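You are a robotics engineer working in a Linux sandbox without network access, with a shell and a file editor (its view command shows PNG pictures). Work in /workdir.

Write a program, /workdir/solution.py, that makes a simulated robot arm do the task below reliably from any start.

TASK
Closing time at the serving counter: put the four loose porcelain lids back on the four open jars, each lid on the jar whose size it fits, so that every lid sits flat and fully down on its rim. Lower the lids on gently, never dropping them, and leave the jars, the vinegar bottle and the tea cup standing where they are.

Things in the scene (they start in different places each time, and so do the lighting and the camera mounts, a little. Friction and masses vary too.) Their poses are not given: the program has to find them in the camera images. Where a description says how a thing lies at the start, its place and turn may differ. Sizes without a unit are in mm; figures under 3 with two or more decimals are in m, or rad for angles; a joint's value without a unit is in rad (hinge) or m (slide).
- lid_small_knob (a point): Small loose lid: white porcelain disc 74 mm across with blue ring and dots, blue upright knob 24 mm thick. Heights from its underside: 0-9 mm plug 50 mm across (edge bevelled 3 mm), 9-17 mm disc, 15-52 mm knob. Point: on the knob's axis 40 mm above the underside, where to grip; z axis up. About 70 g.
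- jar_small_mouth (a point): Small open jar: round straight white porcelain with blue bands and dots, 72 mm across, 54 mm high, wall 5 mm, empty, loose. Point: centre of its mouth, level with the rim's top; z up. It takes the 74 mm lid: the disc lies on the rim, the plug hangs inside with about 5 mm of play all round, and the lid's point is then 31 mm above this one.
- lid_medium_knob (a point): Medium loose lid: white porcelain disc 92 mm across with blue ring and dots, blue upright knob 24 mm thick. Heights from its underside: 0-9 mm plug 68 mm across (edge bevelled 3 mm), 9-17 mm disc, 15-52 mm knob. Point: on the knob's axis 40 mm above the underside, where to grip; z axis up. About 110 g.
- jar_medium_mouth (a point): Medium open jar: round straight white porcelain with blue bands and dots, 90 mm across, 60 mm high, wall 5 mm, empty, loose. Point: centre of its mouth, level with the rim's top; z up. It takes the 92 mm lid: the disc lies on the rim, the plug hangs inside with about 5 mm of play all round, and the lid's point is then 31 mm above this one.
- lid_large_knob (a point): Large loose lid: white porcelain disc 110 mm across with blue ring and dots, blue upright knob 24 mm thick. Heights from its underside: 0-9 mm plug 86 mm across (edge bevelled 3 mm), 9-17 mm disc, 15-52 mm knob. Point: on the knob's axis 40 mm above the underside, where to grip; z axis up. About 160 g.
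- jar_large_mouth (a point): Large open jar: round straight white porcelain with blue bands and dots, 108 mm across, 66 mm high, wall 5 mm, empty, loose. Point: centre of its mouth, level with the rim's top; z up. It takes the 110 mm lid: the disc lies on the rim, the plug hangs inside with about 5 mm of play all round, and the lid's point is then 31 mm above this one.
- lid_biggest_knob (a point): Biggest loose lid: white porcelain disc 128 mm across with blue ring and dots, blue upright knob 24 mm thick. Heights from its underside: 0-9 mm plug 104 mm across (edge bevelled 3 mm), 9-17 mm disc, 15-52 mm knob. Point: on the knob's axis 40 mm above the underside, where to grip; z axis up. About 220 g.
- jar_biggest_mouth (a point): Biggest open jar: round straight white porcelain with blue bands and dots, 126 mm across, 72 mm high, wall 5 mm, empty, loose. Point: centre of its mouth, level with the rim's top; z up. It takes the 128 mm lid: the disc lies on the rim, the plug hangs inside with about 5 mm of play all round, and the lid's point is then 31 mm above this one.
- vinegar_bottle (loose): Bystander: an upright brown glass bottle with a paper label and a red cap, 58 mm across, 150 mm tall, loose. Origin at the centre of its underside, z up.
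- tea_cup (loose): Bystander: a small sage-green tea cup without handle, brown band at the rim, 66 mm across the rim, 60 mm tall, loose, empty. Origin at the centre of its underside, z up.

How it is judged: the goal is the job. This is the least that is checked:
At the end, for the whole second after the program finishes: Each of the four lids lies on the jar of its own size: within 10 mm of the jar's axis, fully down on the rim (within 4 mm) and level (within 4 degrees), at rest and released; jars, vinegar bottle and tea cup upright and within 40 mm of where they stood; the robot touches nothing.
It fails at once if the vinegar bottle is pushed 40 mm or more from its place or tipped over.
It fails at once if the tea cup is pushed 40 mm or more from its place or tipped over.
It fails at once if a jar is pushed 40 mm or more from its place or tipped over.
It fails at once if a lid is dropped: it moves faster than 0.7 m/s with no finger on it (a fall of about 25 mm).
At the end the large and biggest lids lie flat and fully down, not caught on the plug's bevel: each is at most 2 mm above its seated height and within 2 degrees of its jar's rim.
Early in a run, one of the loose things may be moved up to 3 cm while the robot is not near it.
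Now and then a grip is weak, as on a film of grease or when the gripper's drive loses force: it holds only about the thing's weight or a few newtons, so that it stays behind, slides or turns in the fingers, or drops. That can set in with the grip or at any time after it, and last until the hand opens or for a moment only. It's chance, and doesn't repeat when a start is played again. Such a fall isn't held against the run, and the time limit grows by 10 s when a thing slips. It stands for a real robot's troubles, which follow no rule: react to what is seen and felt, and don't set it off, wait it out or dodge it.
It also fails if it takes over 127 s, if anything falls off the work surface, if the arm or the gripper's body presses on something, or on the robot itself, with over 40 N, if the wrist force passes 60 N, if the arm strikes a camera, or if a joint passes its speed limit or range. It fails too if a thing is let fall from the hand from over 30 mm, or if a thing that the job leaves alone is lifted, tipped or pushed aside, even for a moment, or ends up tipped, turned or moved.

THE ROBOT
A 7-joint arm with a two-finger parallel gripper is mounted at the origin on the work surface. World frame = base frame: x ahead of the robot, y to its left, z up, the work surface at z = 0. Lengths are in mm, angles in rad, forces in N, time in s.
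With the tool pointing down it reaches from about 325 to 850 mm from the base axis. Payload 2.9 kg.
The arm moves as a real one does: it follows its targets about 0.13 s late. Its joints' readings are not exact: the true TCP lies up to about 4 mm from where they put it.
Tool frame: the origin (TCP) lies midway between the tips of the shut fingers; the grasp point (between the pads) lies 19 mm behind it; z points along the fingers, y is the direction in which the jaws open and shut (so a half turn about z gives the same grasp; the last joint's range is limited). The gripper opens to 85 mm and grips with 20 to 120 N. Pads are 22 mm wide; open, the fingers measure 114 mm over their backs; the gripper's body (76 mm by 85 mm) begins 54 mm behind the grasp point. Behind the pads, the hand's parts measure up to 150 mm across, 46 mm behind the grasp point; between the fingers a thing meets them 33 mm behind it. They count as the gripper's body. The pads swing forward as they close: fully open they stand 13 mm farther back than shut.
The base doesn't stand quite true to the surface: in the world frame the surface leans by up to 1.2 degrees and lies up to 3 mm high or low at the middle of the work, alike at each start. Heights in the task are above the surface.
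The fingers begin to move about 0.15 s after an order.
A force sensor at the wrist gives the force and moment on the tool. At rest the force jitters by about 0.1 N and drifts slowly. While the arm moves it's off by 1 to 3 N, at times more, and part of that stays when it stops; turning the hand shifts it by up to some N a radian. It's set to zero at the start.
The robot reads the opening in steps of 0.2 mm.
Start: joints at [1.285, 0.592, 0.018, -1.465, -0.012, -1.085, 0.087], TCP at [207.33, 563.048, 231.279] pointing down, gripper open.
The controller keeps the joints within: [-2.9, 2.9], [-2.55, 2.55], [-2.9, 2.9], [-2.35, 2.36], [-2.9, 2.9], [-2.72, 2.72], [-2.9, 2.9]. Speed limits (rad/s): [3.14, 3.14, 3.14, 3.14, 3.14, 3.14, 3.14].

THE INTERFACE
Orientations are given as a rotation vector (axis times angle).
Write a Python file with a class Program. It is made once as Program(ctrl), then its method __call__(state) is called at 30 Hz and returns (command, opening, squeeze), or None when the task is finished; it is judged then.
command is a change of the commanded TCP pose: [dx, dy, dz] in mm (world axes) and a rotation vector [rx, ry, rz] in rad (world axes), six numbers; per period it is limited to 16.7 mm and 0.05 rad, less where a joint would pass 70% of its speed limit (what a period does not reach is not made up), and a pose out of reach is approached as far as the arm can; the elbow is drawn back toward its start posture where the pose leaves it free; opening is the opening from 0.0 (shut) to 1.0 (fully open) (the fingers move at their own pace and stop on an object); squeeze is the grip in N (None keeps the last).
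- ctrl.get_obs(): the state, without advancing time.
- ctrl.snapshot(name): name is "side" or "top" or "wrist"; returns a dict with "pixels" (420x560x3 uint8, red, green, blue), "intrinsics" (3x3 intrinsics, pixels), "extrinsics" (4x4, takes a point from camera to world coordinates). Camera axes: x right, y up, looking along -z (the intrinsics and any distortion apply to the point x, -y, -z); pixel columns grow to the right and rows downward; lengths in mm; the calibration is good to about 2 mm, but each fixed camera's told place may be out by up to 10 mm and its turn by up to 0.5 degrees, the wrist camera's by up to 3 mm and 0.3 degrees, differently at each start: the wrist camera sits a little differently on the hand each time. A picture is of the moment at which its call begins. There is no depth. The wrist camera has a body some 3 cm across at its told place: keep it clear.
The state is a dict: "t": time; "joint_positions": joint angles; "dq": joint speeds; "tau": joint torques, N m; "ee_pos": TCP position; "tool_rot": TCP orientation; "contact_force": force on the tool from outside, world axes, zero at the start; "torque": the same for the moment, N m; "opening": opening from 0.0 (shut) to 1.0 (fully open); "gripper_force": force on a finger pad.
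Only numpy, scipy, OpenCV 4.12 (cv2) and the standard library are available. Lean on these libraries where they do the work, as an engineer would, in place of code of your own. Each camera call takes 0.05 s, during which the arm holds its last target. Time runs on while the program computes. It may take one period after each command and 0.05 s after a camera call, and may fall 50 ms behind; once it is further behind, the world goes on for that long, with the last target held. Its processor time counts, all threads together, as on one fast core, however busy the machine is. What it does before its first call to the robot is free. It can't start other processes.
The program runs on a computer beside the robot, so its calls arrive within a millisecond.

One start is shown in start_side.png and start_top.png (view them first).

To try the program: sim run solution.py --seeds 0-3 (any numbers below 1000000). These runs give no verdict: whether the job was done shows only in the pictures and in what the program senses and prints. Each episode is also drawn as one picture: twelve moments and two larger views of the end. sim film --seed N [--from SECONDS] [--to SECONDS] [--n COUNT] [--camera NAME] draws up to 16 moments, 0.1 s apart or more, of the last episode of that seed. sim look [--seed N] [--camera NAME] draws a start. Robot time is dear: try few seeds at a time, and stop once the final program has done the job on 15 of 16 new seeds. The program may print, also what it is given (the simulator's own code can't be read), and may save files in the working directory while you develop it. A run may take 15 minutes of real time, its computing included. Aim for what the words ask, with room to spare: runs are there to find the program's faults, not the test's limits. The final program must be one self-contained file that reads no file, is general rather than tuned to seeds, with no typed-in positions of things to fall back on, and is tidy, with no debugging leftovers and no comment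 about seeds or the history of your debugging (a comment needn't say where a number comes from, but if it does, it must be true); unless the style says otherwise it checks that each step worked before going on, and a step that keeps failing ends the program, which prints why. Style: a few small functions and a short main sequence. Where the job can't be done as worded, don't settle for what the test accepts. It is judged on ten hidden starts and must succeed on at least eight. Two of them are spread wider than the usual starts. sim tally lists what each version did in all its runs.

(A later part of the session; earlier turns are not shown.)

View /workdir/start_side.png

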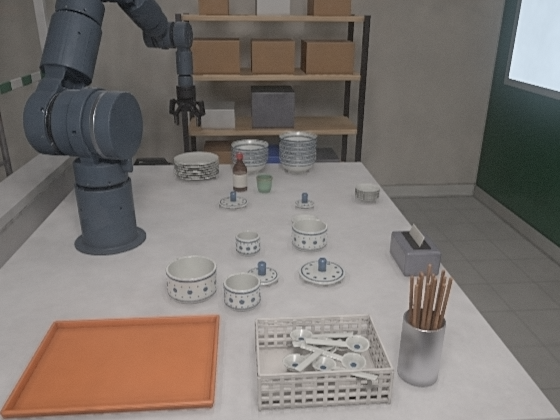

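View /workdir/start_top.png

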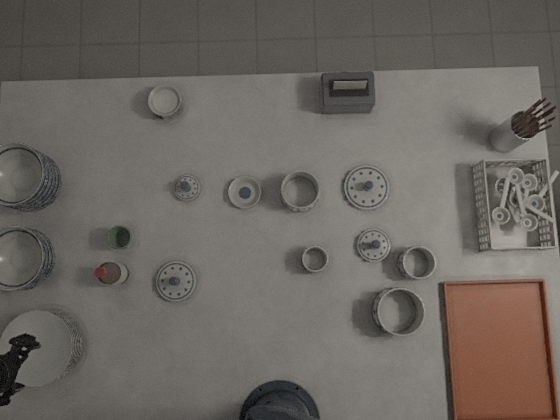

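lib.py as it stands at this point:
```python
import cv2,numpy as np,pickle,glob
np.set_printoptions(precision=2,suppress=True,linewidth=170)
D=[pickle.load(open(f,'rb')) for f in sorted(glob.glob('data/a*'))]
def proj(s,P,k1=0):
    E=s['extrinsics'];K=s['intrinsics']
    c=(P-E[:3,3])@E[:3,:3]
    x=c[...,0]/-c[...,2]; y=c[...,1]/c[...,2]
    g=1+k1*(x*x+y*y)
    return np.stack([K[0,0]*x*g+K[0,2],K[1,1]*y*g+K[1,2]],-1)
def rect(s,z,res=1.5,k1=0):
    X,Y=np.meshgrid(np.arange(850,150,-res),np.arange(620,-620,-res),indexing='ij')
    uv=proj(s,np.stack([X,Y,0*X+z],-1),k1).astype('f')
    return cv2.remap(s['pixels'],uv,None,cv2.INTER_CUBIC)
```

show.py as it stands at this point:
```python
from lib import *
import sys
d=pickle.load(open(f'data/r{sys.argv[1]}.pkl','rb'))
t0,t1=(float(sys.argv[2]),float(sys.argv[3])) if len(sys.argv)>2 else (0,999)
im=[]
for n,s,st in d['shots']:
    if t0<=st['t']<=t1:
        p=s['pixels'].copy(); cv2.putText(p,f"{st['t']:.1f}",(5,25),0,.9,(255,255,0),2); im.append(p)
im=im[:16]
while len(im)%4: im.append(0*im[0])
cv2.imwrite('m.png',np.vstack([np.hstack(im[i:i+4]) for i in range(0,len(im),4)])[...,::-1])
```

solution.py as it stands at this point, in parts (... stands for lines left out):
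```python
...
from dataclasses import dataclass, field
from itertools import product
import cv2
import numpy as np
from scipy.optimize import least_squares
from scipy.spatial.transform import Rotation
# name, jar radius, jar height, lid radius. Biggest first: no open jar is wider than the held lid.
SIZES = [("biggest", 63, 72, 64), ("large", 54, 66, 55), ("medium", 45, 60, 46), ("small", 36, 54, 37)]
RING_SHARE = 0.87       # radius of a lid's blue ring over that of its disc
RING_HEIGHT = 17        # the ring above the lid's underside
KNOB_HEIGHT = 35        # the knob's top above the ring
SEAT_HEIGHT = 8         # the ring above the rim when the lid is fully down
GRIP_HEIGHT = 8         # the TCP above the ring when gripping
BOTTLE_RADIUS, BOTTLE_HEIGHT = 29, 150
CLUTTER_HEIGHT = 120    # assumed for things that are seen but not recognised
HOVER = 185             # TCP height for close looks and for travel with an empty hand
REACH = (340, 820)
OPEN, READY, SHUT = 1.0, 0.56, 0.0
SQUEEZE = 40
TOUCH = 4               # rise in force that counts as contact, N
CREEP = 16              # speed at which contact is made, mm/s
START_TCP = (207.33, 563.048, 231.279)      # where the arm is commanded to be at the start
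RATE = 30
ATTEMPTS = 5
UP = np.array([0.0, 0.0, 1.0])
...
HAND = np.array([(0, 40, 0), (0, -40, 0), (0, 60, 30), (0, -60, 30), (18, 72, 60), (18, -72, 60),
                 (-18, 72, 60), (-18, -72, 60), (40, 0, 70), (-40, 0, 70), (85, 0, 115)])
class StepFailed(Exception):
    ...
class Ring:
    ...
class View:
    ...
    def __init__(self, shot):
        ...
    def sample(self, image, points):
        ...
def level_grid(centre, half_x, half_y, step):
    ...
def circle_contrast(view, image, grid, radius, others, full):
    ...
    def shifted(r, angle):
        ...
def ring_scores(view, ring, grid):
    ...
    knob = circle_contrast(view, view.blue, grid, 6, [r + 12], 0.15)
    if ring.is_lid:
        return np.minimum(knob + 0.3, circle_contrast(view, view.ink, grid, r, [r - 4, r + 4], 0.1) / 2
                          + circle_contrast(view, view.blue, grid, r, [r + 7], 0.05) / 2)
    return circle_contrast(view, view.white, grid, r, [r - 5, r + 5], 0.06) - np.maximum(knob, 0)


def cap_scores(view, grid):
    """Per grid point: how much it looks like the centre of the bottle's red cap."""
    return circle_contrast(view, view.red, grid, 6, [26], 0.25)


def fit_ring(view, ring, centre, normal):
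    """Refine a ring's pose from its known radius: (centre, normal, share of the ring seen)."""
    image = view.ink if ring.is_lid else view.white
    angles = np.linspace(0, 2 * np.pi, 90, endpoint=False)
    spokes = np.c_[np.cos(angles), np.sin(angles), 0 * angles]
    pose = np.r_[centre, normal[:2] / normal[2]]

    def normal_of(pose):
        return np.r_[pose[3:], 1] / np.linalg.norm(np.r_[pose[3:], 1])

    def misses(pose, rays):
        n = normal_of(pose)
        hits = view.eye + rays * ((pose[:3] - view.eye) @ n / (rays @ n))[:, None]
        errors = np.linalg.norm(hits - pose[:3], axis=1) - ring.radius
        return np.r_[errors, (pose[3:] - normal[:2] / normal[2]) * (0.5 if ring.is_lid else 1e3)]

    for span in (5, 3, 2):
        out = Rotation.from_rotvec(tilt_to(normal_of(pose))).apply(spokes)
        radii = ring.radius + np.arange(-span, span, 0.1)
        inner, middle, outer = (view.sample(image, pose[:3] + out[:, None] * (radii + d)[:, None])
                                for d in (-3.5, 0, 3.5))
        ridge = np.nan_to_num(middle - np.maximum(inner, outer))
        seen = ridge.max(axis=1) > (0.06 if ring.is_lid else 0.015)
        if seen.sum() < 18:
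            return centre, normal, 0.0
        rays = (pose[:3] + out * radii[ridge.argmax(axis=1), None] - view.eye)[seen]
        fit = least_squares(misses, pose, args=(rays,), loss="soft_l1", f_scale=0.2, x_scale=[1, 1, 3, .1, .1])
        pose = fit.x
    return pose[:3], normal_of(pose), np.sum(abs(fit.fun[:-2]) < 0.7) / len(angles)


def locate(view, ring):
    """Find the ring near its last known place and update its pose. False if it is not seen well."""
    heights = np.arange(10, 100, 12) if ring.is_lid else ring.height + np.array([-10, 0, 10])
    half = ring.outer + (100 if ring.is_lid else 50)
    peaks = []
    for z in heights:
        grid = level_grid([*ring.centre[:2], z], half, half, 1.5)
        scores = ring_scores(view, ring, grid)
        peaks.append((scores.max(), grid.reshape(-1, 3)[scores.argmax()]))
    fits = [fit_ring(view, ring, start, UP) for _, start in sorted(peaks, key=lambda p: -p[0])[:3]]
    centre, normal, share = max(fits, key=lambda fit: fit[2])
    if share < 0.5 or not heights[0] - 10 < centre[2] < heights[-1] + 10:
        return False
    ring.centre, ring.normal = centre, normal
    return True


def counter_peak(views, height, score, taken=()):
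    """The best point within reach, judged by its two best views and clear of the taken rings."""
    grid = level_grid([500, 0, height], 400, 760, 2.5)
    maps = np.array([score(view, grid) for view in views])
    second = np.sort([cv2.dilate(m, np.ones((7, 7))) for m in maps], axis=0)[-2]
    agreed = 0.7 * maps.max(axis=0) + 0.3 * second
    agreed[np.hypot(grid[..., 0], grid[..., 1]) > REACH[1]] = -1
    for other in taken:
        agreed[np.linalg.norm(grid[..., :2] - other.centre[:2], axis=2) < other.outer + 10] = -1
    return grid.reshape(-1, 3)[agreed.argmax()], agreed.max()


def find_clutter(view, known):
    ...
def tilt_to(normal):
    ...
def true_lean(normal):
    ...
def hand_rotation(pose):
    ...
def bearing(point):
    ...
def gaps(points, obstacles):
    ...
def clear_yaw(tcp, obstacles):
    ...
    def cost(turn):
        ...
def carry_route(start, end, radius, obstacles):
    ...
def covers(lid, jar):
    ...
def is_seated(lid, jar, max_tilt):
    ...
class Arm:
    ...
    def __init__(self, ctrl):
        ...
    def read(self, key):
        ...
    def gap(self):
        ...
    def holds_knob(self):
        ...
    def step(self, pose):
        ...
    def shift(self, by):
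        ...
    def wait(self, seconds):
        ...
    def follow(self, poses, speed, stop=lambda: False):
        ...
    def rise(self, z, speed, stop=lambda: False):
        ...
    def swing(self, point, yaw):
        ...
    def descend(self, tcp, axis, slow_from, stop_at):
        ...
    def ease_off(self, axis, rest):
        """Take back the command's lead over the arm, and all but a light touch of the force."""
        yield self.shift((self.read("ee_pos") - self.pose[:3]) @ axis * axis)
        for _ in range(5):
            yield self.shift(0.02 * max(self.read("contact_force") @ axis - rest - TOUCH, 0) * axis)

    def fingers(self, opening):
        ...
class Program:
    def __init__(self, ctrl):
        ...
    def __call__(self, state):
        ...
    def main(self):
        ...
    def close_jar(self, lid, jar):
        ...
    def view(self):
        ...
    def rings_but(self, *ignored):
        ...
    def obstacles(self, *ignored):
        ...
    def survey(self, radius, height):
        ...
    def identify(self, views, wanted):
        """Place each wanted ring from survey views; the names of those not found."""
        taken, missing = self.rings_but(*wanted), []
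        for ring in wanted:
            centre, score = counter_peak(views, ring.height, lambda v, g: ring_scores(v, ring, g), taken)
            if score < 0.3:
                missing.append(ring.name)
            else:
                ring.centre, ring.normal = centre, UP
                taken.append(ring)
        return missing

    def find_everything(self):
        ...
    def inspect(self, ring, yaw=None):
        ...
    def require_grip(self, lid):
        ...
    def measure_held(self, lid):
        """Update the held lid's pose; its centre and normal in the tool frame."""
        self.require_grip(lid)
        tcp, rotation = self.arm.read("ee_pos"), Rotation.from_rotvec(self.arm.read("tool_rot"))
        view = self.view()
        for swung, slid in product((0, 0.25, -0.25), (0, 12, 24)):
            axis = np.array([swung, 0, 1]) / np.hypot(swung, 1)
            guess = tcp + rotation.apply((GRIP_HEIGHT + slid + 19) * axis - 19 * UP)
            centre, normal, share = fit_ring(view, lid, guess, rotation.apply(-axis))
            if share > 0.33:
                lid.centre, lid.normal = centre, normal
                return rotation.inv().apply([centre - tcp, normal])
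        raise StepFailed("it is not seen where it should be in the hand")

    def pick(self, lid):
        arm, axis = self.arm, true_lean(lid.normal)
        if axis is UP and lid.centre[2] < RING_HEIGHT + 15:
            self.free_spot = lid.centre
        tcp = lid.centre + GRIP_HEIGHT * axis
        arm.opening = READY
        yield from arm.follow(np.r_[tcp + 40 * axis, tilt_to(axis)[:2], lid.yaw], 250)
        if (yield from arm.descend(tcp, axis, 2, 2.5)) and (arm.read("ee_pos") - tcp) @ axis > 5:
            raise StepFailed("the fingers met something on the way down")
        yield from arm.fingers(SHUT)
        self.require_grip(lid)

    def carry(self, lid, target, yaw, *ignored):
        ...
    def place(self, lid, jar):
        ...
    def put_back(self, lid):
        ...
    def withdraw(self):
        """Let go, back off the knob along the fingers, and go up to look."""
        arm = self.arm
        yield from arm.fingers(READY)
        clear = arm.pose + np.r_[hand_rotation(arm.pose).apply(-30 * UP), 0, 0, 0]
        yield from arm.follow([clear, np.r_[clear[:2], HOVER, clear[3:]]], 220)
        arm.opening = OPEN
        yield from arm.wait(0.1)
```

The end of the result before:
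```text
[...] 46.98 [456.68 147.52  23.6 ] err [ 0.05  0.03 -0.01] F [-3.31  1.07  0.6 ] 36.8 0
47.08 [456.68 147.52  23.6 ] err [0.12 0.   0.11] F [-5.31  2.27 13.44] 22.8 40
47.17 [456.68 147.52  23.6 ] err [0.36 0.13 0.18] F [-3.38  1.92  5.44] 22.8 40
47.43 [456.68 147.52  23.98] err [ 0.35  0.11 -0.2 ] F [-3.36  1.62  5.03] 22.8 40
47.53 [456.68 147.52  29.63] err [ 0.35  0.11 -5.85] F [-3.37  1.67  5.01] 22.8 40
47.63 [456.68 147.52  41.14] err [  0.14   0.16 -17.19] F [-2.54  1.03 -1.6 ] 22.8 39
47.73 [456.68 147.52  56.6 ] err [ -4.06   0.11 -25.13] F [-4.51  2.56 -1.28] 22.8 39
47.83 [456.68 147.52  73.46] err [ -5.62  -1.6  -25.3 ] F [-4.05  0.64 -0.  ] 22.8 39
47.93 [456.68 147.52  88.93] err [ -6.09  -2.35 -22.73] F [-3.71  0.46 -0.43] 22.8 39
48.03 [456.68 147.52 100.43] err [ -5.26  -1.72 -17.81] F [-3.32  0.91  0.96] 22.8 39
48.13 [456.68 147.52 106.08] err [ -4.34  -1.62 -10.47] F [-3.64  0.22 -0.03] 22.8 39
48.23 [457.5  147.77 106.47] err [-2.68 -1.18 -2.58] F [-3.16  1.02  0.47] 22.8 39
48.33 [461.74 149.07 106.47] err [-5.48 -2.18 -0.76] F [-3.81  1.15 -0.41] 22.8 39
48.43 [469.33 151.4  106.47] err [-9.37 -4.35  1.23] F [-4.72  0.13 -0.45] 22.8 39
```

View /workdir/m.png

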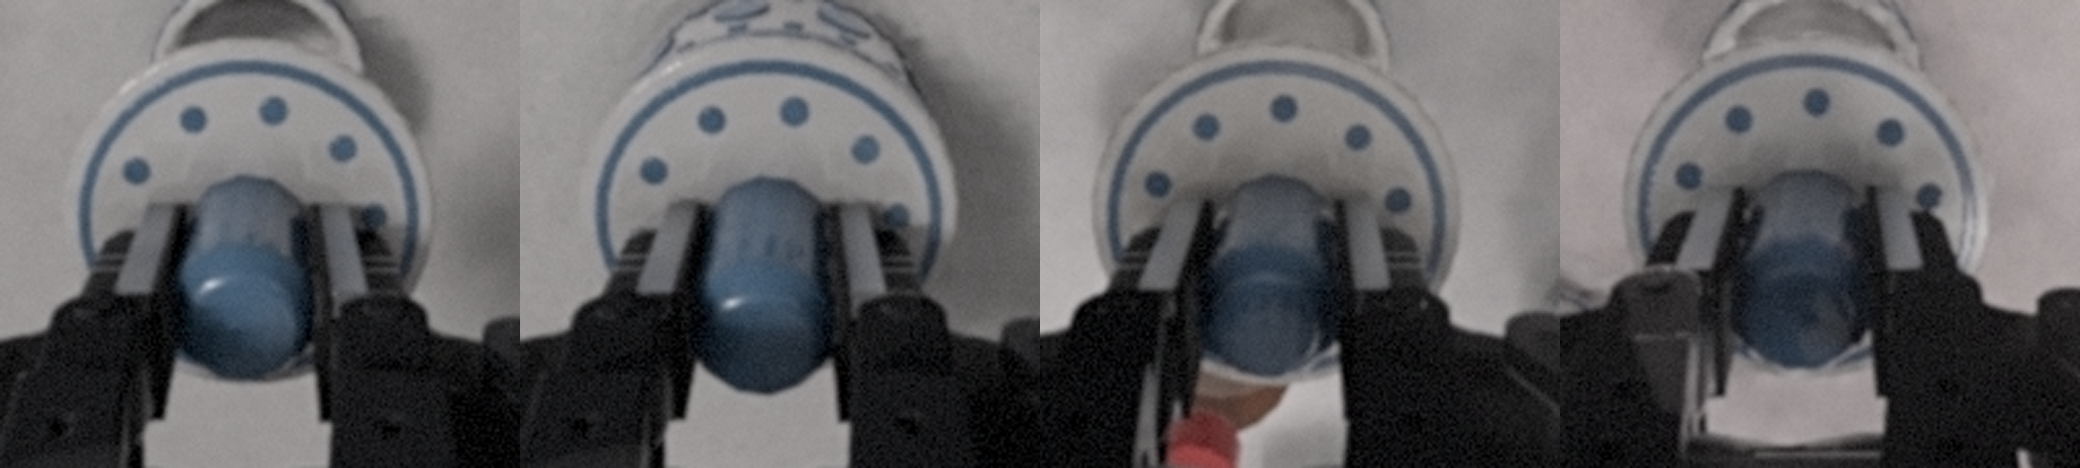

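```bash
cd /workdir; python3 - <<'E'
s=open('solution.py').read()
old=s[s.index("        seen = ridge.max(axis=1)"):s.index("        fit = least_squares")]
new='''        weights = np.maximum(ridge - 0.5 * ridge.max(axis=1, keepdims=True), 1e-9)
        points = pose[:3] + out * (weights @ radii / weights.sum(axis=1))[:, None]
        rays = (points - view.eye) / np.linalg.norm(points - view.eye, axis=1, keepdims=True)
        seen = ridge.max(axis=1) > (0.06 if ring.is_lid else 0.015)
        if ring.is_lid:
            knob = pose[:3] + (KNOB_HEIGHT - 5) * normal_of(pose)
            seen &= np.linalg.norm(np.cross(rays, knob - view.eye), axis=1) > 17
        if seen.sum() < 18:
            return centre, normal, 0.0
'''
s=s.replace(old,new).replace("args=(rays,)","args=(rays[seen],)")
open('solution.py','w').write(s)
E
cat > h2.py <<'E'
from lib import *
import solution as S, sys
from scipy.spatial.transform import Rotation as R
lids=[S.Ring(f"{n} lid",True,r*.87,r,17) for n,_,_,r in S.SIZES]
for f in sorted(glob.glob('data/r*')):
    d=pickle.load(open(f,'rb'))
    for n,s,st in d['shots']:
        if 17<st['opening']*85<32:
            v=S.View(s);r=R.from_rotvec(st['tool_rot'])
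            fs=[S.fit_ring(v,l,st['ee_pos']+r.apply([0,0,8]),r.apply(-S.UP)) for l in lids]
            print(f[5:],round(st['t']),[ (i,r.inv().apply(c-st['ee_pos']),r.inv().apply(nn)[:2]*57.3,round(float(sh),2)) for i,(c,nn,sh) in enumerate(fs) if sh>.3 and abs(r.inv().apply(c-st['ee_pos'])[2]-8)<12])
E
python3 h2.py | sed 's/array//g'
cat > sv.py <<'E'
from lib import *
import solution as S, sys
from multiprocessing import Pool
def one(f):
    d=pickle.load(open(f,'rb'))
    views=[S.View(s) for n,s,st in d['shots'][1:6]]
    jars=[S.Ring(f"{n} jar",False,r-2.5,r,h) for n,r,h,_ in S.SIZES]; lids=[S.Ring(f"{n} lid",True,r*.87,r,17) for n,_,_,r in S.SIZES]
    taken=[];o=f[5:]
    for r in lids+jars:
        r.centre,sc=S.counter_peak(views,r.height,lambda v,g:S.ring_scores(v,r,g),taken); taken.append(r)
        o+=f" {sc:.2f}/{S.counter_peak(views,r.height,lambda v,g:S.ring_scores(v,r,g),taken)[1]:.2f}"
    return o
if __name__=='__main__':
    cv2.setNumThreads(1)
    for o in Pool(4).map(one,sorted(glob.glob('data/r*'))): print(o)
E
python3 sv.py
```

```text
r339158.pkl 24 [(0, ([-0.35, -2.06,  9.74]), ([-0.62, -0.56]), 0.68), (1, ([6.2 , 7.87, 3.3 ]), ([16.37, 12.56]), 0.41)]
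r339158.pkl 27 [(0, ([-0.76, -2.08,  9.76]), ([ 0.27, -0.72]), 0.69), (1, ([6.52, 1.73, 3.42]), ([  3.11, -10.93]), 0.42)]
r339158.pkl 37 [(1, ([-0.2 , -1.96,  8.36]), ([-0.21, -0.21]), 0.76)]
r339158.pkl 40 [(1, ([-0.25, -1.91,  8.24]), ([-0.14, -0.42]), 0.76)]
r339158.pkl 50 [(2, ([-0.9 , -2.21, 14.53]), ([ 0.06, -1.24]), 0.64), (3, ([ 4.16,  3.13, -3.35]), ([-6.16,  6.34]), 0.32)]
r339158.pkl 52 [(2, ([-0.9 , -2.06, 14.45]), ([ 0.05, -1.59]), 0.64), (3, ([ 4.28,  3.52, -3.22]), ([-3.98,  7.4 ]), 0.32)]
r339158.pkl 70 [(3, ([ 0.08, -2.11,  5.84]), ([ 0.37, -0.6 ]), 0.56)]
r339158.pkl 72 [(3, ([ 0.36, -2.1 ,  6.36]), ([-1.78, -0.8 ]), 0.56)]
r341041.pkl 19 [(0, ([ 3.42, -0.06,  8.95]), ([-0.99, -0.4 ]), 0.66)]
r341041.pkl 21 [(0, ([3.37, 0.01, 8.84]), ([-0.44, -0.79]), 0.63)]
r341041.pkl 31 [(0, ([-7.07,  0.3 , 12.98]), ([  1.03, -12.29]), 0.44), (1, ([ 1.55, -0.17,  7.76]), ([0.32, 0.25]), 0.72)]
r341041.pkl 33 [(1, ([1.72, 0.01, 6.66]), ([-0.48, -0.3 ]), 0.74)]
r341041.pkl 44 [(2, ([0.45, 0.02, 8.15]), ([1.15, 0.  ]), 0.63), (3, ([-2.36, -0.72,  7.88]), ([ 13.12, -10.07]), 0.32)]
r341041.pkl 45 [(2, ([0.42, 0.04, 8.11]), ([ 1.06, -0.29]), 0.63)]
r341041.pkl 59 [(3, ([ 1.23, -0.02,  3.89]), ([6.41, 1.19]), 0.51)]
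r341041.pkl 62 [(3, ([ 2.23, -0.44, -0.64]), ([15.27, -7.94]), 0.51)]
r354135.pkl 17 [(0, ([2.59, 0.49, 8.95]), ([-0.3 , -0.61]), 0.74)]
r354135.pkl 19 [(0, ([2.5 , 0.63, 8.92]), ([-0.05, -0.72]), 0.74), (2, ([ 5.9 ,  0.67, -0.31]), ([ 0.21, -0.98]), 0.31)]
r354135.pkl 29 [(1, ([-0.44,  0.46,  8.01]), ([-0.47, -0.47]), 0.77)]
r354135.pkl 31 [(1, ([-0.53,  0.53,  7.97]), ([-0.25, -0.98]), 0.77)]
r354135.pkl 44 [(2, ([-1.84,  0.44,  9.5 ]), ([ 0.58, -0.56]), 0.63)]
r354135.pkl 46 [(2, ([-1.65,  0.55,  9.31]), ([-0.08, -1.01]), 0.63)]
r354135.pkl 60 [(3, ([0.1 , 0.31, 5.64]), ([ 0.6 , -0.96]), 0.58)]
r354135.pkl 63 [(3, ([1.38, 0.36, 3.1 ]), ([-3.69, -0.42]), 0.6)]
r354135.pkl 69 [(3, ([-0.38,  0.43,  6.79]), ([ 1.39, -1.31]), 0.58)]
r354135.pkl 71 [(3, ([-0.18,  0.43,  7.04]), ([ 0.23, -1.24]), 0.58)]
r361535.pkl 19 [(0, ([0.45, 0.97, 9.6 ]), ([ 1.25, -0.12]), 0.74)]
r361535.pkl 22 [(0, ([0.36, 1.04, 9.53]), ([ 1.54, -0.03]), 0.73)]
r361535.pkl 34 [(1, ([0.19, 0.91, 6.96]), ([ 0.77, -0.12]), 0.76)]
r361535.pkl 36 [(1, ([-0.04,  0.95,  6.89]), ([ 1.31, -0.25]), 0.77)]
r361535.pkl 48 [(2, ([0.79, 0.98, 8.71]), ([1.16, 0.1 ]), 0.68)]
r361535.pkl 50 [(2, ([0.98, 0.98, 8.66]), ([ 0.61, -0.44]), 0.66)]
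r361535.pkl 63 [(3, ([-2.56,  0.75,  4.75]), ([3.64, 0.09]), 0.54)]
r361535.pkl 66 [(3, ([-2.6 ,  0.68,  4.92]), ([3.75, 0.29]), 0.52)]
r366700.pkl 22 [(0, ([0.08, 0.13, 8.82]), ([ 0.02, -0.28]), 0.7)]
r366700.pkl 24 [(0, ([-0.07,  0.09,  8.72]), ([ 0.21, -0.13]), 0.68)]
r366700.pkl 41 [(1, ([0.84, 0.07, 9.36]), ([ 0.16, -0.29]), 0.76)]
r366700.pkl 43 [(1, ([0.97, 0.16, 9.3 ]), ([-0.28, -0.53]), 0.76)]
r366700.pkl 55 [(2, ([-1.05, -0.06,  9.35]), ([0.27, 0.21]), 0.63)]
r366700.pkl 58 [(2, ([-1.06,  0.04,  9.28]), ([0.5 , 0.02]), 0.63)]
r366700.pkl 69 [(3, ([0.14, 0.02, 5.44]), ([0.25, 0.03]), 0.54)]
r366700.pkl 72 [(3, ([0.03, 0.06, 5.54]), ([-0.25, -0.4 ]), 0.56)]
r339158.pkl 0.75/0.19 0.96/0.16 0.55/0.19 0.33/0.18 0.51/0.15 0.63/0.14 0.69/0.15 0.96/0.15
r341041.pkl 0.95/0.30 0.99/0.24 0.89/0.31 0.62/0.19 0.67/0.19 0.39/0.17 0.60/0.17 0.60/0.15
r354135.pkl 1.00/0.28 1.00/0.30 0.79/0.34 0.59/0.20 0.72/0.13 0.68/0.13 0.93/0.22 0.67/0.17
r361535.pkl 0.99/0.27 1.00/0.27 0.88/0.26 0.52/0.27 0.77/0.18 0.59/0.14 0.86/0.16 0.97/0.15
r366700.pkl 0.99/0.25 0.99/0.21 0.70/0.23 0.69/0.22 0.55/0.16 0.80/0.15 0.89/0.19 0.82/0.13
```

```bash
cd /workdir; cat > sv2.py <<'E'
from sv import *
cc=S.circle_contrast
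def mk(wj,fj,wl,fl,wb,fb,mix):
    def rs(view,ring,grid):
        r=ring.radius
        knob=cc(view,view.blue,grid,6,[r+12],.15)
        if ring.is_lid: return np.minimum(knob+mix,cc(view,view.ink,grid,r,[r-wl,r+wl],fl)/2+cc(view,view.blue,grid,r,[r+wb],fb)/2)
        return cc(view,view.white,grid,r,[r-wj,r+wj],fj)-np.maximum(knob,0)
    return rs
for p in [(5,.03,4,.05,7,.03,.3),(4,.03,3,.05,8,.05,.1),(6,.03,4,.05,9,.03,0)]:
    S.ring_scores=mk(*p); print(p); cv2.setNumThreads(1)
    with Pool(4) as P:
        for o in P.map(one,sorted(glob.glob('data/r*'))): print(o)
E
python3 sv2.py; python3 show.py 341041 0 11
```

View /workdir/m.png

```text
(5, 0.03, 4, 0.05, 7, 0.03, 0.3)
r339158.pkl 0.87/0.26 1.00/0.21 0.76/0.27 0.54/0.28 0.61/0.20 0.73/0.21 0.80/0.17 0.98/0.16
r341041.pkl 0.98/0.47 1.00/0.35 0.93/0.38 0.79/0.34 0.71/0.21 0.45/0.21 0.66/0.20 0.69/0.17
r354135.pkl 1.00/0.31 1.00/0.44 0.89/0.37 0.79/0.32 0.82/0.15 0.81/0.16 0.98/0.22 0.72/0.17
r361535.pkl 1.00/0.38 1.00/0.39 0.94/0.35 0.67/0.34 0.90/0.18 0.71/0.15 0.95/0.19 0.99/0.17
r366700.pkl 1.00/0.27 1.00/0.35 0.85/0.33 0.85/0.31 0.72/0.19 0.93/0.15 0.97/0.19 0.90/0.17
(4, 0.03, 3, 0.05, 8, 0.05, 0.1)
r339158.pkl 0.63/0.16 0.90/0.16 0.60/0.17 0.37/0.18 0.63/0.14 0.68/0.15 0.81/0.19 0.85/0.11
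r341041.pkl 0.85/0.28 0.95/0.27 0.82/0.21 0.65/0.24 0.70/0.16 0.40/0.17 0.65/0.19 0.68/0.17
r354135.pkl 0.99/0.25 0.90/0.37 0.82/0.21 0.65/0.22 0.87/0.14 0.82/0.15 0.99/0.16 0.71/0.13
r361535.pkl 0.97/0.24 0.97/0.28 0.93/0.22 0.58/0.20 0.87/0.16 0.64/0.15 0.95/0.18 0.89/0.18
r366700.pkl 0.85/0.21 0.98/0.25 0.76/0.18 0.74/0.23 0.66/0.14 0.90/0.13 0.99/0.18 0.77/0.15
(6, 0.03, 4, 0.05, 9, 0.03, 0)
r339158.pkl 0.80/0.26 0.99/0.20 0.78/0.22 0.57/0.21 0.55/0.22 0.73/0.20 0.92/0.18 0.99/0.17
r341041.pkl 0.97/0.47 1.00/0.35 0.93/0.23 0.79/0.25 0.75/0.22 0.44/0.22 0.75/0.19 0.65/0.18
r354135.pkl 1.00/0.31 1.00/0.45 0.89/0.21 0.80/0.27 0.62/0.18 0.79/0.22 0.98/0.20 0.72/0.15
r361535.pkl 1.00/0.38 1.00/0.38 0.94/0.22 0.67/0.26 0.85/0.26 0.75/0.19 0.96/0.20 0.99/0.16
r366700.pkl 1.00/0.26 1.00/0.34 0.86/0.20 0.85/0.23 0.73/0.20 0.92/0.19 0.97/0.22 0.94/0.15
```

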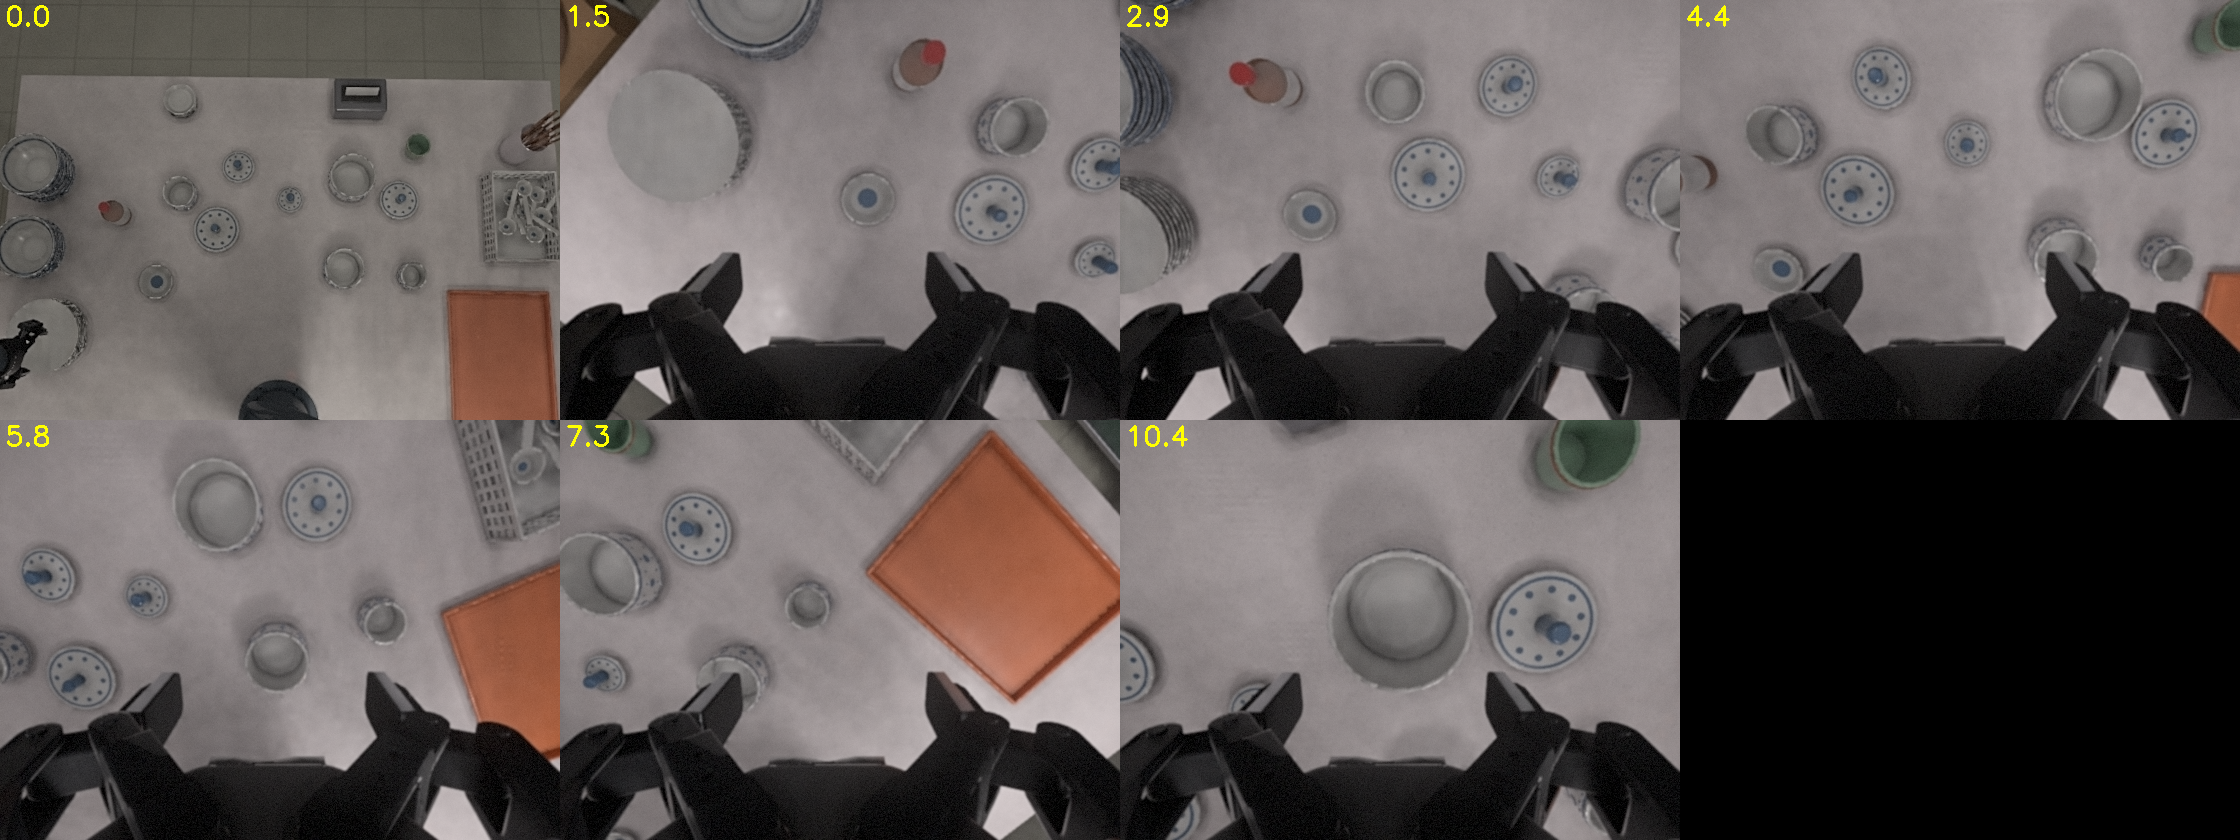

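```bash
cd /workdir; cat > j.py <<'E'
from lib import *
import solution as S, inspect, types
src=inspect.getsource(S.fit_ring)
def variant(expr,offs,thr):
    g=dict(S.__dict__); exec(src.replace("middle - np.maximum(inner, outer)",expr).replace("(-3.5, 0, 3.5)",offs).replace("0.015",thr),g); return g['fit_ring']
V=[(S.fit_ring,0),(variant("outer-inner","(-1,0,1)","0.02"),-2.5),(variant("middle-(inner+outer)/2","(-3.5,0,3.5)","0.02"),0),(variant("middle-(inner+outer)/2","(-2.5,0,2.5)","0.015"),0)]
out=[]
for f in sorted(glob.glob('data/r*')):
    d=pickle.load(open(f,'rb'))
    for n,s,st in d['shots'][6:]:
        if st['opening']<.9: continue
        v=S.View(s)
        for nm,r,h,_ in S.SIZES:
            j=S.Ring(nm,False,r-2.5,r,h,st['ee_pos'].copy())
            if S.locate(v,j) and np.hypot(*(j.centre-st['ee_pos'])[:2])<25:
                o=f"{f[5:11]} {nm:8s}{j.centre}"
                for F,dr in V:
                    k=S.Ring(nm,False,r-2.5+dr,r,h); c,_,sh=F(v,k,j.centre+[1,1,2],S.UP); o+=f" | {c-j.centre} {sh:.2f}"
                print(o); out.append(cv2.resize(s['pixels'][110:310,180:380],None,fx=1.6,fy=1.6))
cv2.imwrite('m.png',np.vstack([np.hstack(out[i:i+5]) for i in range(0,len(out)-4,5)])[...,::-1])
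E
python3 j.py
```

View /workdir/m.png

```text
r33915 biggest [485.92 411.25  67.64] | [ 0. -0.  0.] 0.64 | [1.04 0.31 1.01] 0.88 | [ 1.    0.12 -0.13] 0.98 | [1.57 0.32 0.22] 0.89
r33915 large   [ 298.07 -351.82   65.35] | [ 0. -0.  0.] 1.00 | [-0.   -0.24  0.83] 1.00 | [-0.07 -0.   -0.6 ] 1.00 | [-0.18  0.05 -1.31] 1.00
r33915 large   [ 446.85 -150.91   66.49] | [-0. -0.  0.] 0.71 | [ 0.59 -0.11  0.81] 0.80 | [-0.09 -0.   -1.19] 0.83 | [-0.07 -0.18 -1.05] 0.84
r33915 medium  [570.74 182.43  56.76] | [-0. -0. -0.] 1.00 | [0.85 0.03 0.9 ] 0.99 | [ 0.52 -0.13 -0.63] 0.94 | [ 0.75 -0.19 -0.56] 0.90
r33915 small   [ 663.54 -203.07   53.11] | [-0.  0. -0.] 0.97 | [ 0.18 -0.42  1.57] 0.97 | [ 0.    0.22 -1.42] 0.98 | [ 0.05  0.21 -1.38] 0.98
r34104 biggest [ 665.44 -199.4    69.19] | [-0.01 -0.02 -0.05] 0.72 | [ 0.8  -0.02  0.96] 0.94 | [ 0.19  0.15 -0.83] 0.91 | [ 0.45  0.02 -1.11] 0.90
r34104 large   [ 409.95 -175.07   64.09] | [0. 0. 0.] 0.82 | [ 0.69 -0.15  0.89] 0.90 | [ 0.23  0.01 -1.13] 0.92 | [ 0.45  0.06 -1.19] 0.89
r34104 medium  [617.8  286.12  54.33] | [-0. -0. -0.] 0.97 | [0.33 0.3  0.62] 0.90 | [-0.19  0.12 -1.76] 0.96 | [-0.12  0.25 -1.52] 0.98
r34104 small   [ 393.02 -363.44   52.69] | [0. 0. 0.] 0.94 | [ 0.31 -0.31  0.63] 0.92 | [-0.09  0.18 -2.26] 0.96 | [-0.07  0.06 -2.31] 0.98
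r35413 biggest [ 613.37 -225.37   71.29] | [ 0.  0. -0.] 0.79 | [ 0.44 -0.9   0.39] 0.91 | [ 0.18 -0.91 -0.78] 0.94 | [ 0.41 -1.27 -0.74] 0.90
r35413 large   [ 348.83 -358.84   67.22] | [-0. -0. -0.] 0.87 | [ 0.01 -0.69  0.3 ] 0.92 | [-0.19 -0.57 -1.05] 0.97 | [-0.17 -0.87 -1.08] 0.93
r35413 medium  [ 493.7  -358.49   60.53] | [ 0. -0.  0.] 1.00 | [ 0.06 -0.56  0.04] 1.00 | [-0.13 -0.5  -1.29] 1.00 | [-0.06 -0.7  -1.3 ] 0.99
r35413 small   [571.56 241.52  47.75] | [0. 0. 0.] 0.92 | [-0.1  -0.8  -0.09] 0.93 | [-0.07 -1.08 -0.86] 1.00 | [ 0.05 -1.41 -0.69] 0.90
r36153 biggest [546.58 397.78  67.93] | [0. 0. 0.] 0.88 | [ 0.88 -0.29  0.58] 0.83 | [ 0.96 -0.42  0.03] 0.92 | [ 1.47 -0.45  0.6 ] 0.83
r36153 large   [417.1  122.94  64.03] | [-0.  0. -0.] 0.89 | [ 0.53 -0.46  0.33] 0.83 | [ 0.88 -0.74  0.22] 0.97 | [ 1.43 -0.87  0.94] 0.83
r36153 medium  [ 393.71 -341.85   62.12] | [ 0.  0. -0.] 1.00 | [ 0.29 -0.57  0.46] 0.96 | [ 0.   -0.33 -1.39] 0.98 | [ 0.03 -0.51 -1.49] 0.96
r36153 small   [584.26 268.82  47.43] | [-0. -0. -0.] 0.98 | [ 0.58 -0.41  1.  ] 0.99 | [ 0.81 -0.37  0.68] 0.98 | [ 1.02 -0.54  0.87] 0.94
r36670 biggest [492.82 350.3   67.54] | [-0. -0. -0.] 0.98 | [-0.09 -0.13  1.77] 1.00 | [-0.55 -0.49  0.42] 1.00 | [-0.73 -0.65  0.41] 0.99
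r36670 large   [ 433.13 -350.27   67.54] | [ 0. -0. -0.] 0.93 | [-0.02 -0.76  1.17] 0.93 | [-0.31 -0.52 -0.2 ] 0.98 | [-0.43 -0.79 -0.14] 0.90
r36670 medium  [696.26  62.05  56.36] | [0. 0. 0.] 0.97 | [-0.28 -0.63  1.03] 1.00 | [-0.51 -0.92 -0.14] 0.99 | [-0.65 -1.13 -0.  ] 0.96
r36670 small   [576.75  58.61  49.82] | [-0. -0. -0.] 0.99 | [-0.4  -0.64  0.79] 1.00 | [-0.66 -0.91 -0.49] 1.00 | [-0.88 -1.15 -0.5 ] 0.99
```

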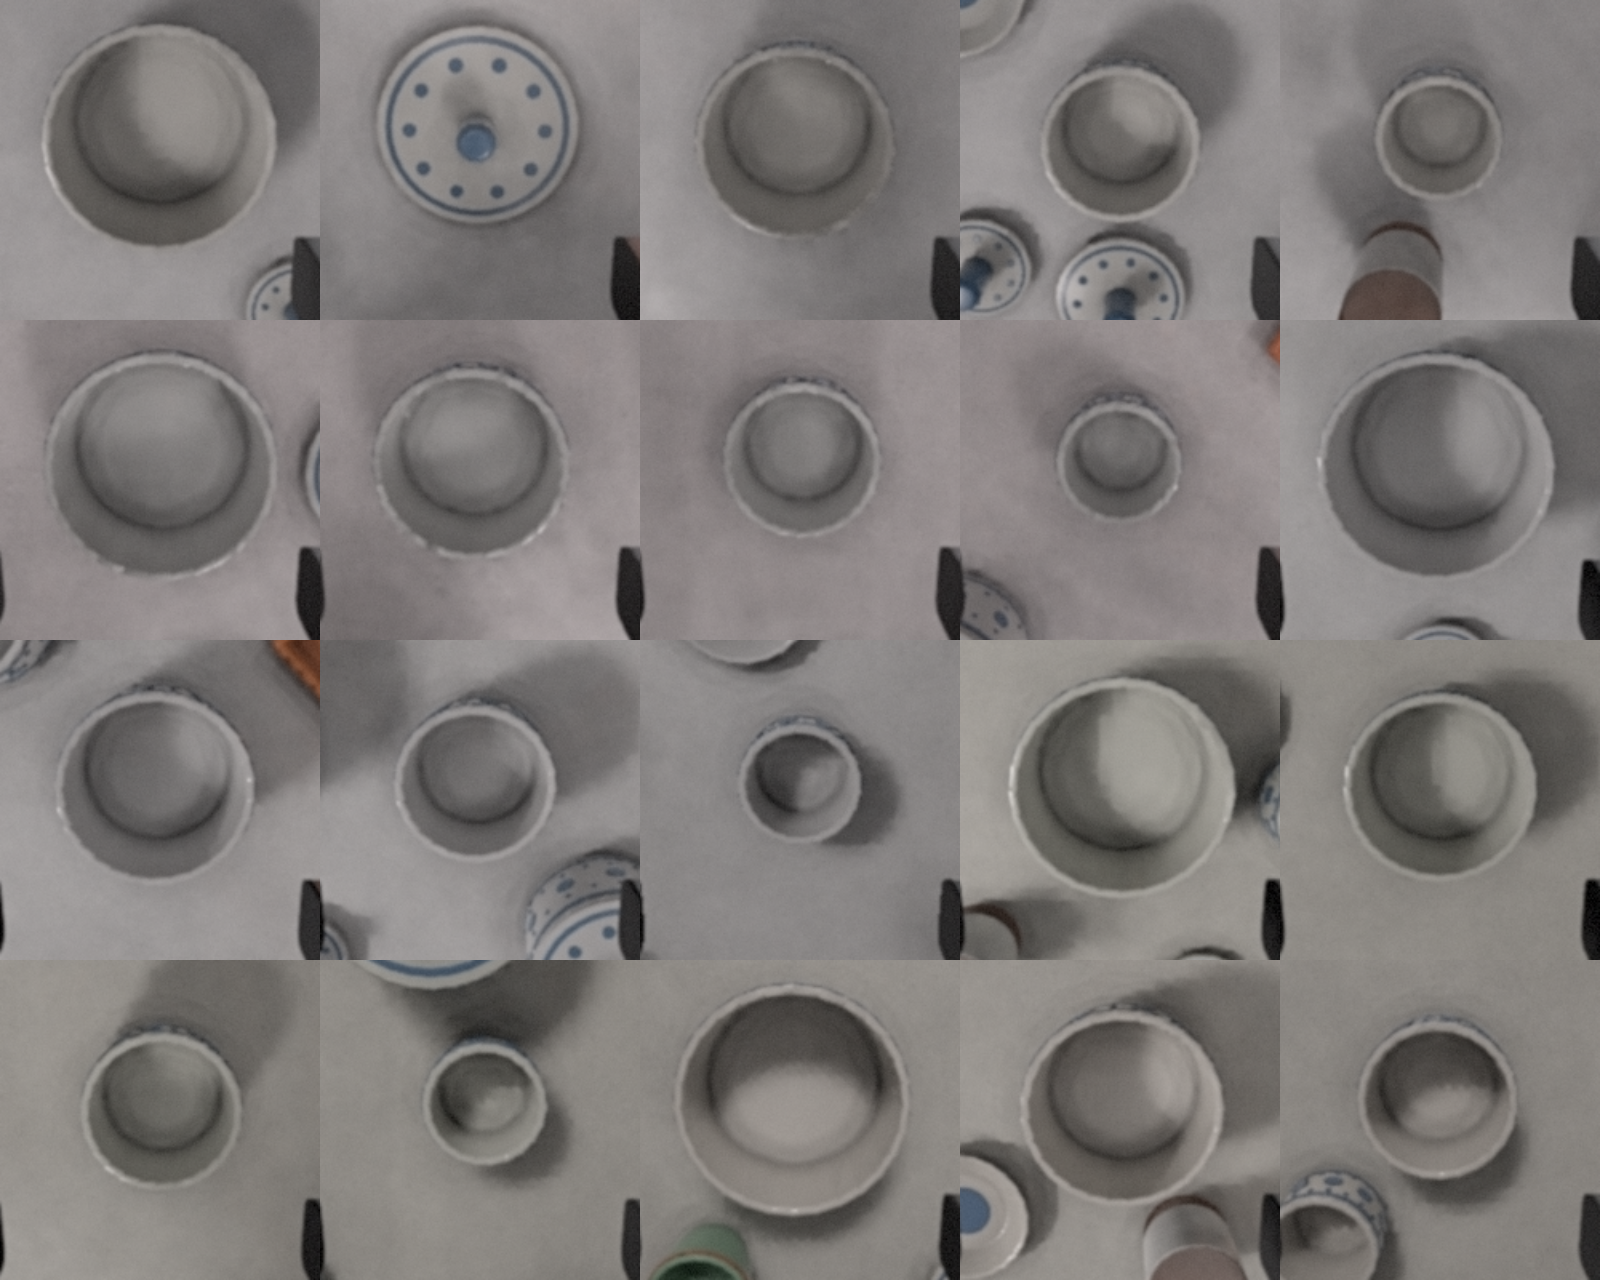

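```bash
cd /workdir; python3 - <<'E'
s=open('solution.py').read()
def rep(a,b):
    global s
    assert s.count(a)==1,a
    s=s.replace(a,b)
a=s.index("    if ring.is_lid:\n        return np.minimum(knob");b=s.index("def cap_scores")
s=s[:a]+'''    if ring.is_lid:
        line = circle_contrast(view, view.ink, grid, r, [r - 4, r + 4], 0.05)
        edge = circle_contrast(view, view.blue, grid, r, [r + 9], 0.03)
        return np.minimum(knob + 0.1, (line + edge) / 2)
    line = circle_contrast(view, view.white, grid, r, [r - 5, r + 5], 0.03)
    edge = circle_contrast(view, view.white, grid, r, [r - 5], 0.06)
    return 0.7 * line + 0.3 * edge - np.maximum(knob, 0)


'''+s[b:]
rep("np.nan_to_num(middle - np.maximum(inner, outer))","np.nan_to_num(middle - (np.maximum(inner, outer) if ring.is_lid else (inner + outer) / 2))")
rep("else 0.015)","else 0.02)")
rep('def fit_ring(view, ring, centre, normal):','def fit_ring(view, ring, centre, normal, may_tilt):')
rep('0.5 if ring.is_lid else 1e3','0.5 if may_tilt else 1e3')
rep('''    fits = [fit_ring(view, ring, start, UP) for _, start in sorted(peaks, key=lambda p: -p[0])[:3]]
    centre, normal, share = max(fits, key=lambda fit: fit[2])
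    if share < 0.5 or not heights[0] - 10 < centre[2] < heights[-1] + 10:
''','''    peaks.sort(key=lambda peak: -peak[0])
    fits = [fit_ring(view, ring, start, UP, ring.is_lid) for _, start in peaks[:3]]
    centre, normal, share = max(fits, key=lambda fit: fit[2])
    if peaks[0][0] < 0.25 or share < 0.55 or not heights[0] - 10 < centre[2] < heights[-1] + 10:
''')
a=s.index("        view = self.view()\n        for swung");b=s.index("    def pick(")
s=s[:a]+'''        centre, normal, share = fit_held(self.view(), lid, tcp, rotation)
        if share < 0.35:
            raise StepFailed("it is not seen where it should be in the hand")
        lid.centre, lid.normal = centre, normal
        return rotation.inv().apply([centre - tcp, normal])

'''+s[b:]
rep('def counter_peak','''def fit_held(view, lid, tcp, rotation):
    """As fit_ring, for a lid in the hand. It may have slid; it has swung only if that fits better."""
    fits = []
    for swung, slid in product((0, 0.25, -0.25), (0, 12, 24)):
        axis = np.array([swung, 0, 1]) / np.hypot(swung, 1)
        guess = tcp + rotation.apply((GRIP_HEIGHT + slid + PAD_DEPTH) * axis - PAD_DEPTH * UP)
        for may_tilt in (False, True):
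            centre, normal, share = fit_ring(view, lid, guess, rotation.apply(-axis), may_tilt)
            fits.append((centre, normal, share - 0.07 * may_tilt))
        if max(fit[2] for fit in fits) > 0.47:
            break
    return max(fits, key=lambda fit: fit[2])


def counter_peak''')
rep("BOTTLE_RADIUS, B","PAD_DEPTH = 19          # the middle of the pads behind the TCP\nBOTTLE_RADIUS, B")
rep("yield self.shift((self.read(\"ee_pos\") - self.pose[:3]) @ axis * axis)","yield self.shift(((self.read(\"ee_pos\") - self.pose[:3]) @ axis + 1) * axis)")
rep("0.02 * max(","0.04 * max(")
rep("        yield from arm.fingers(READY)\n","        arm.opening = READY\n        yield arm.shift(2 * UP)     # the arm springs down by about this much when it lets go\n        yield from arm.fingers(READY)\n")
rep("if score < 0.3:","if score < 0.36:")
open('solution.py','w').write(s)
E
python3 sv.py; sed -i 's/fs=\[S.fit_ring(v,l,.*/fs=[S.fit_held(v,l,st["ee_pos"],r) for l in lids[3:]]/' h2.py; python3 h2.py | sed 's/array//g' | grep -v '\[\]'
cat solution.py hooks.py > dev.py; time sim run dev.py --seeds 6-9 > out.txt; grep -v ' see .* True \| down True' out.txt
```

```text
r339158.pkl 0.86/0.26 1.00/0.20 0.79/0.22 0.57/0.21 0.70/0.23 0.75/0.23 0.81/0.19 0.99/0.22
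r341041.pkl 0.98/0.47 1.00/0.35 0.93/0.25 0.79/0.34 0.76/0.22 0.55/0.22 0.68/0.19 0.76/0.20
r354135.pkl 1.00/0.31 1.00/0.45 0.89/0.25 0.80/0.31 0.87/0.19 0.84/0.25 0.98/0.24 0.80/0.26
r361535.pkl 1.00/0.38 1.00/0.38 0.94/0.28 0.67/0.28 0.89/0.19 0.72/0.20 0.96/0.21 0.99/0.24
r366700.pkl 1.00/0.26 1.00/0.34 0.86/0.22 0.85/0.28 0.75/0.21 0.93/0.21 0.98/0.21 0.92/0.22
r339158.pkl 37 [(0, ([25.04,  3.14,  6.  ]), ([-35.39,  -9.3 ]), 0.32)]
r339158.pkl 70 [(0, ([ 0.09, -2.1 ,  5.92]), ([ 0., -0.]), 0.56)]
r339158.pkl 72 [(0, ([ 0.2 , -2.11,  6.23]), ([-0., -0.]), 0.56)]
r341041.pkl 31 [(0, ([27.3 ,  2.44,  6.24]), ([-37.02,  -4.62]), 0.34)]
r341041.pkl 33 [(0, ([26.65,  2.88,  6.02]), ([-35.63,  -5.22]), 0.33)]
r341041.pkl 59 [(0, ([ 1.26, -0.08,  6.12]), ([0., 0.]), 0.5)]
r341041.pkl 62 [(0, ([1.31, 0.01, 5.88]), ([0., 0.]), 0.49)]
r354135.pkl 29 [(0, ([25.28, -2.81,  6.36]), ([-36.52,   8.06]), 0.31)]
r354135.pkl 60 [(0, ([0.13, 0.33, 5.69]), ([ 0., -0.]), 0.58)]
r354135.pkl 63 [(0, ([1.03, 0.35, 2.83]), ([-0., -0.]), 0.59)]
r354135.pkl 69 [(0, ([-0.32,  0.47,  7.1 ]), ([ 0., -0.]), 0.57)]
r354135.pkl 71 [(0, ([-0.18,  0.48,  7.08]), ([ 0., -0.]), 0.58)]
r361535.pkl 63 [(0, ([-2.4 ,  0.75,  5.49]), ([0., 0.]), 0.53)]
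r361535.pkl 66 [(0, ([-2.41,  0.66,  5.55]), ([0., 0.]), 0.53)]
r366700.pkl 69 [(0, ([0.17, 0.03, 5.37]), ([ 0., -0.]), 0.56)]
r366700.pkl 72 [(0, ([-0.01,  0.07,  5.63]), ([-0., -0.]), 0.56)]
seed 6: ran (68.94 s, 1.43 s of it while the program computed)
  peaks (forces smoothed over 0.04 s; joint_speed as a share of its limit): {'wrist_N': 27.96, 'joint_speed': 0.26}
  printed:
      21.9 held [-0.32  0.96  9.19] [-0. -0.] [0.73, 0.72] F [ 0.54  0.3  -1.35]
      24.0 held [-0.62  0.87  8.78] [0. 0.] [0.71, 0.72] F [ 0.4  -1.02 -0.33]
          SEAT True [ 0.14 -0.36  9.2 ]
      34.0 held [-0.08  0.92  8.52] [-0. -0.] [0.76, 0.76] F [ 0.78 -2.16 -0.76]
      36.0 held [-0.09  1.07  8.36] [-0. -0.] [0.76, 0.76] F [-1.95  2.24 27.52]
          SEAT True [-0.84  0.5   8.75]
      49.2 held [0.87 0.99 9.13] [ 0. -0.] [0.64, 0.63] F [ 0.27 -0.38 -1.09]
      51.8 held [0.75 0.92 9.  ] [ 0. -0.] [0.63, 0.63] F [-0.32  0.32 10.47]
          SEAT True [0.3  0.37 8.55]
      63.7 held [1.14 0.83 6.22] [ 0. -0.] [0.53, 0.53] F [ 0.81 -1.44 -0.88]
      65.6 held [1.07 0.92 6.37] [ 0. -0.] [0.53, 0.53] F [-1.03 -0.93 11.94]
          SEAT True [ 1.34 -0.36  8.23]
    All four lids are on their jars.
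    saved 376568
seed 7: ran (64.76 s, 1.89 s of it while the program computed)
  peaks (forces smoothed over 0.04 s; joint_speed as a share of its limit): {'wrist_N': 32.66, 'joint_speed': 0.24}
  printed:
      17.8 held [ 2.46 -0.74  9.48] [-0. -0.] [0.73, 0.73] F [-0.71 -1.63 -2.26]
      20.3 held [ 2.4  -0.52  9.39] [-0. -0.] [0.73, 0.73] F [-2.03 -0.03 10.86]
          SEAT True [ 0.6  -1.27  9.77]
      34.8 held [-0.7  -0.85  8.26] [0. 0.] [0.73, 0.73] F [-1.14 -2.13 -0.85]
      37.2 held [-0.51 -0.66  8.57] [-0. -0.] [0.73, 0.73] F [-1.91 -0.4  10.15]
          SEAT True [ 1.22 -1.25  9.39]
      48.2 held [-0.91 -0.9   8.58] [0. 0.] [0.66, 0.66] F [-0.65 -0.95 -0.57]
      50.9 held [-0.82 -0.71  8.6 ] [ 0. -0.] [0.62, 0.61] F [-0.84  1.29 14.17]
          SEAT True [ 0.64 -1.39 10.26]
      59.6 held [ 0.34 -0.83  5.78] [ 0. -0.] [0.52, 0.52] F [-0.84 -1.71 -0.06]
      61.5 held [ 0.32 -0.74  5.58] [ 0. -0.] [0.52, 0.52] F [-2.29  2.7  28.87]
          SEAT True [-1.9   1.78  9.55]
    All four lids are on their jars.
    saved 334886
seed 8: ran (69.43 s, 1.72 s of it while the program computed)
  peaks (forces smoothed over 0.04 s; joint_speed as a share of its limit): {'wrist_N': 22.67, 'joint_speed': 0.49}
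  printed:
      23.1 held [-0.31 -0.93  9.27] [-0. -0.] [0.69, 0.7] F [-1.84  2.97 -2.4 ]
      25.5 held [-0.54 -0.88  9.06] [-0. -0.] [0.67, 0.67] F [-1.49  2.23 -1.45]
          SEAT True [1.99 1.03 9.39]
      36.6 held [ 2.85 -0.95  8.63] [-0. -0.] [0.74, 0.6] F [-0.74  1.06 -1.33]
      38.7 held [ 2.62 -0.9   8.35] [ 0. -0.] [0.76, 0.76] F [-2.14  1.9  12.99]
          SEAT True [ 0.91 -0.6   8.56]
      47.8 held [ 0.11 -1.05  8.46] [0. 0.] [0.61, 0.62] F [-0.38  3.97 -1.13]
      49.8 held [ 0.03 -0.95  8.35] [0. 0.] [0.6, 0.62] F [-0.94  5.09 14.41]
          SEAT True [ 0.34 -0.56  8.89]
      63.6 held [ 0.03 -1.2   5.13] [ 0. -0.] [0.53, 0.53] F [-0.59  2.11 -0.63]
      66.1 held [-0.13 -1.16  5.34] [ 0. -0.] [0.53, 0.53] F [-1.9   1.57  2.79]
          SEAT True [ 2.58 -1.42  8.9 ]
    All four lids are on their jars.
    saved 373096
seed 9: ran (73.68 s, 1.78 s of it while the program computed)
  peaks (forces smoothed over 0.04 s; joint_speed as a share of its limit): {'wrist_N': 18.86, 'joint_speed': 0.37}
  printed:
      23.6 held [-1.09  1.47  9.83] [-0.  0.] [0.73, 0.72] F [-0.38 -1.19 -1.28]
      26.1 held [-1.31  1.42  9.56] [-0.  0.] [0.72, 0.71] F [-1.36 -1.57  0.35]
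          SEAT True [2.21 1.64 9.23]
      38.0 held [-0.9   1.4   9.12] [-0. -0.] [0.77, 0.77] F [-2.85 -1.1  -1.65]
      40.0 held [-0.83  1.31  9.2 ] [-0. -0.] [0.76, 0.77] F [-5.97  0.4  10.5 ]
          SEAT True [ 2.1  -0.88  8.69]
      51.2 held [-1.16  1.18  9.37] [-0.  0.] [0.63, 0.62] F [-2.42 -1.56 -1.55]
      53.7 held [-1.24  1.28  9.19] [ 0. -0.] [0.64, 0.64] F [-3.06 -1.56  1.34]
          SEAT True [2.73 0.18 9.32]
      67.8 held [1.05 1.19 4.96] [ 0. -0.] [0.54, 0.58] F [-2.2  -0.48 -1.14]
      70.4 held [0.98 1.25 4.8 ] [ 0. -0.] [0.56, 0.58] F [-4.29  2.74 16.98]
          SEAT True [ 0.85 -1.38  8.56]
    All four lids are on their jars.
    saved 354161
seed 6 drawn, picture: /workdir/pics/film_13_6.png
seed 7 drawn, picture: /workdir/pics/film_13_7.png
seed 8 drawn, picture: /workdir/pics/film_13_8.png
seed 9 drawn, picture: /workdir/pics/film_13_9.png
4 run

real	4m24.257s
user	0m0.052s
sys	0m0.030s
```

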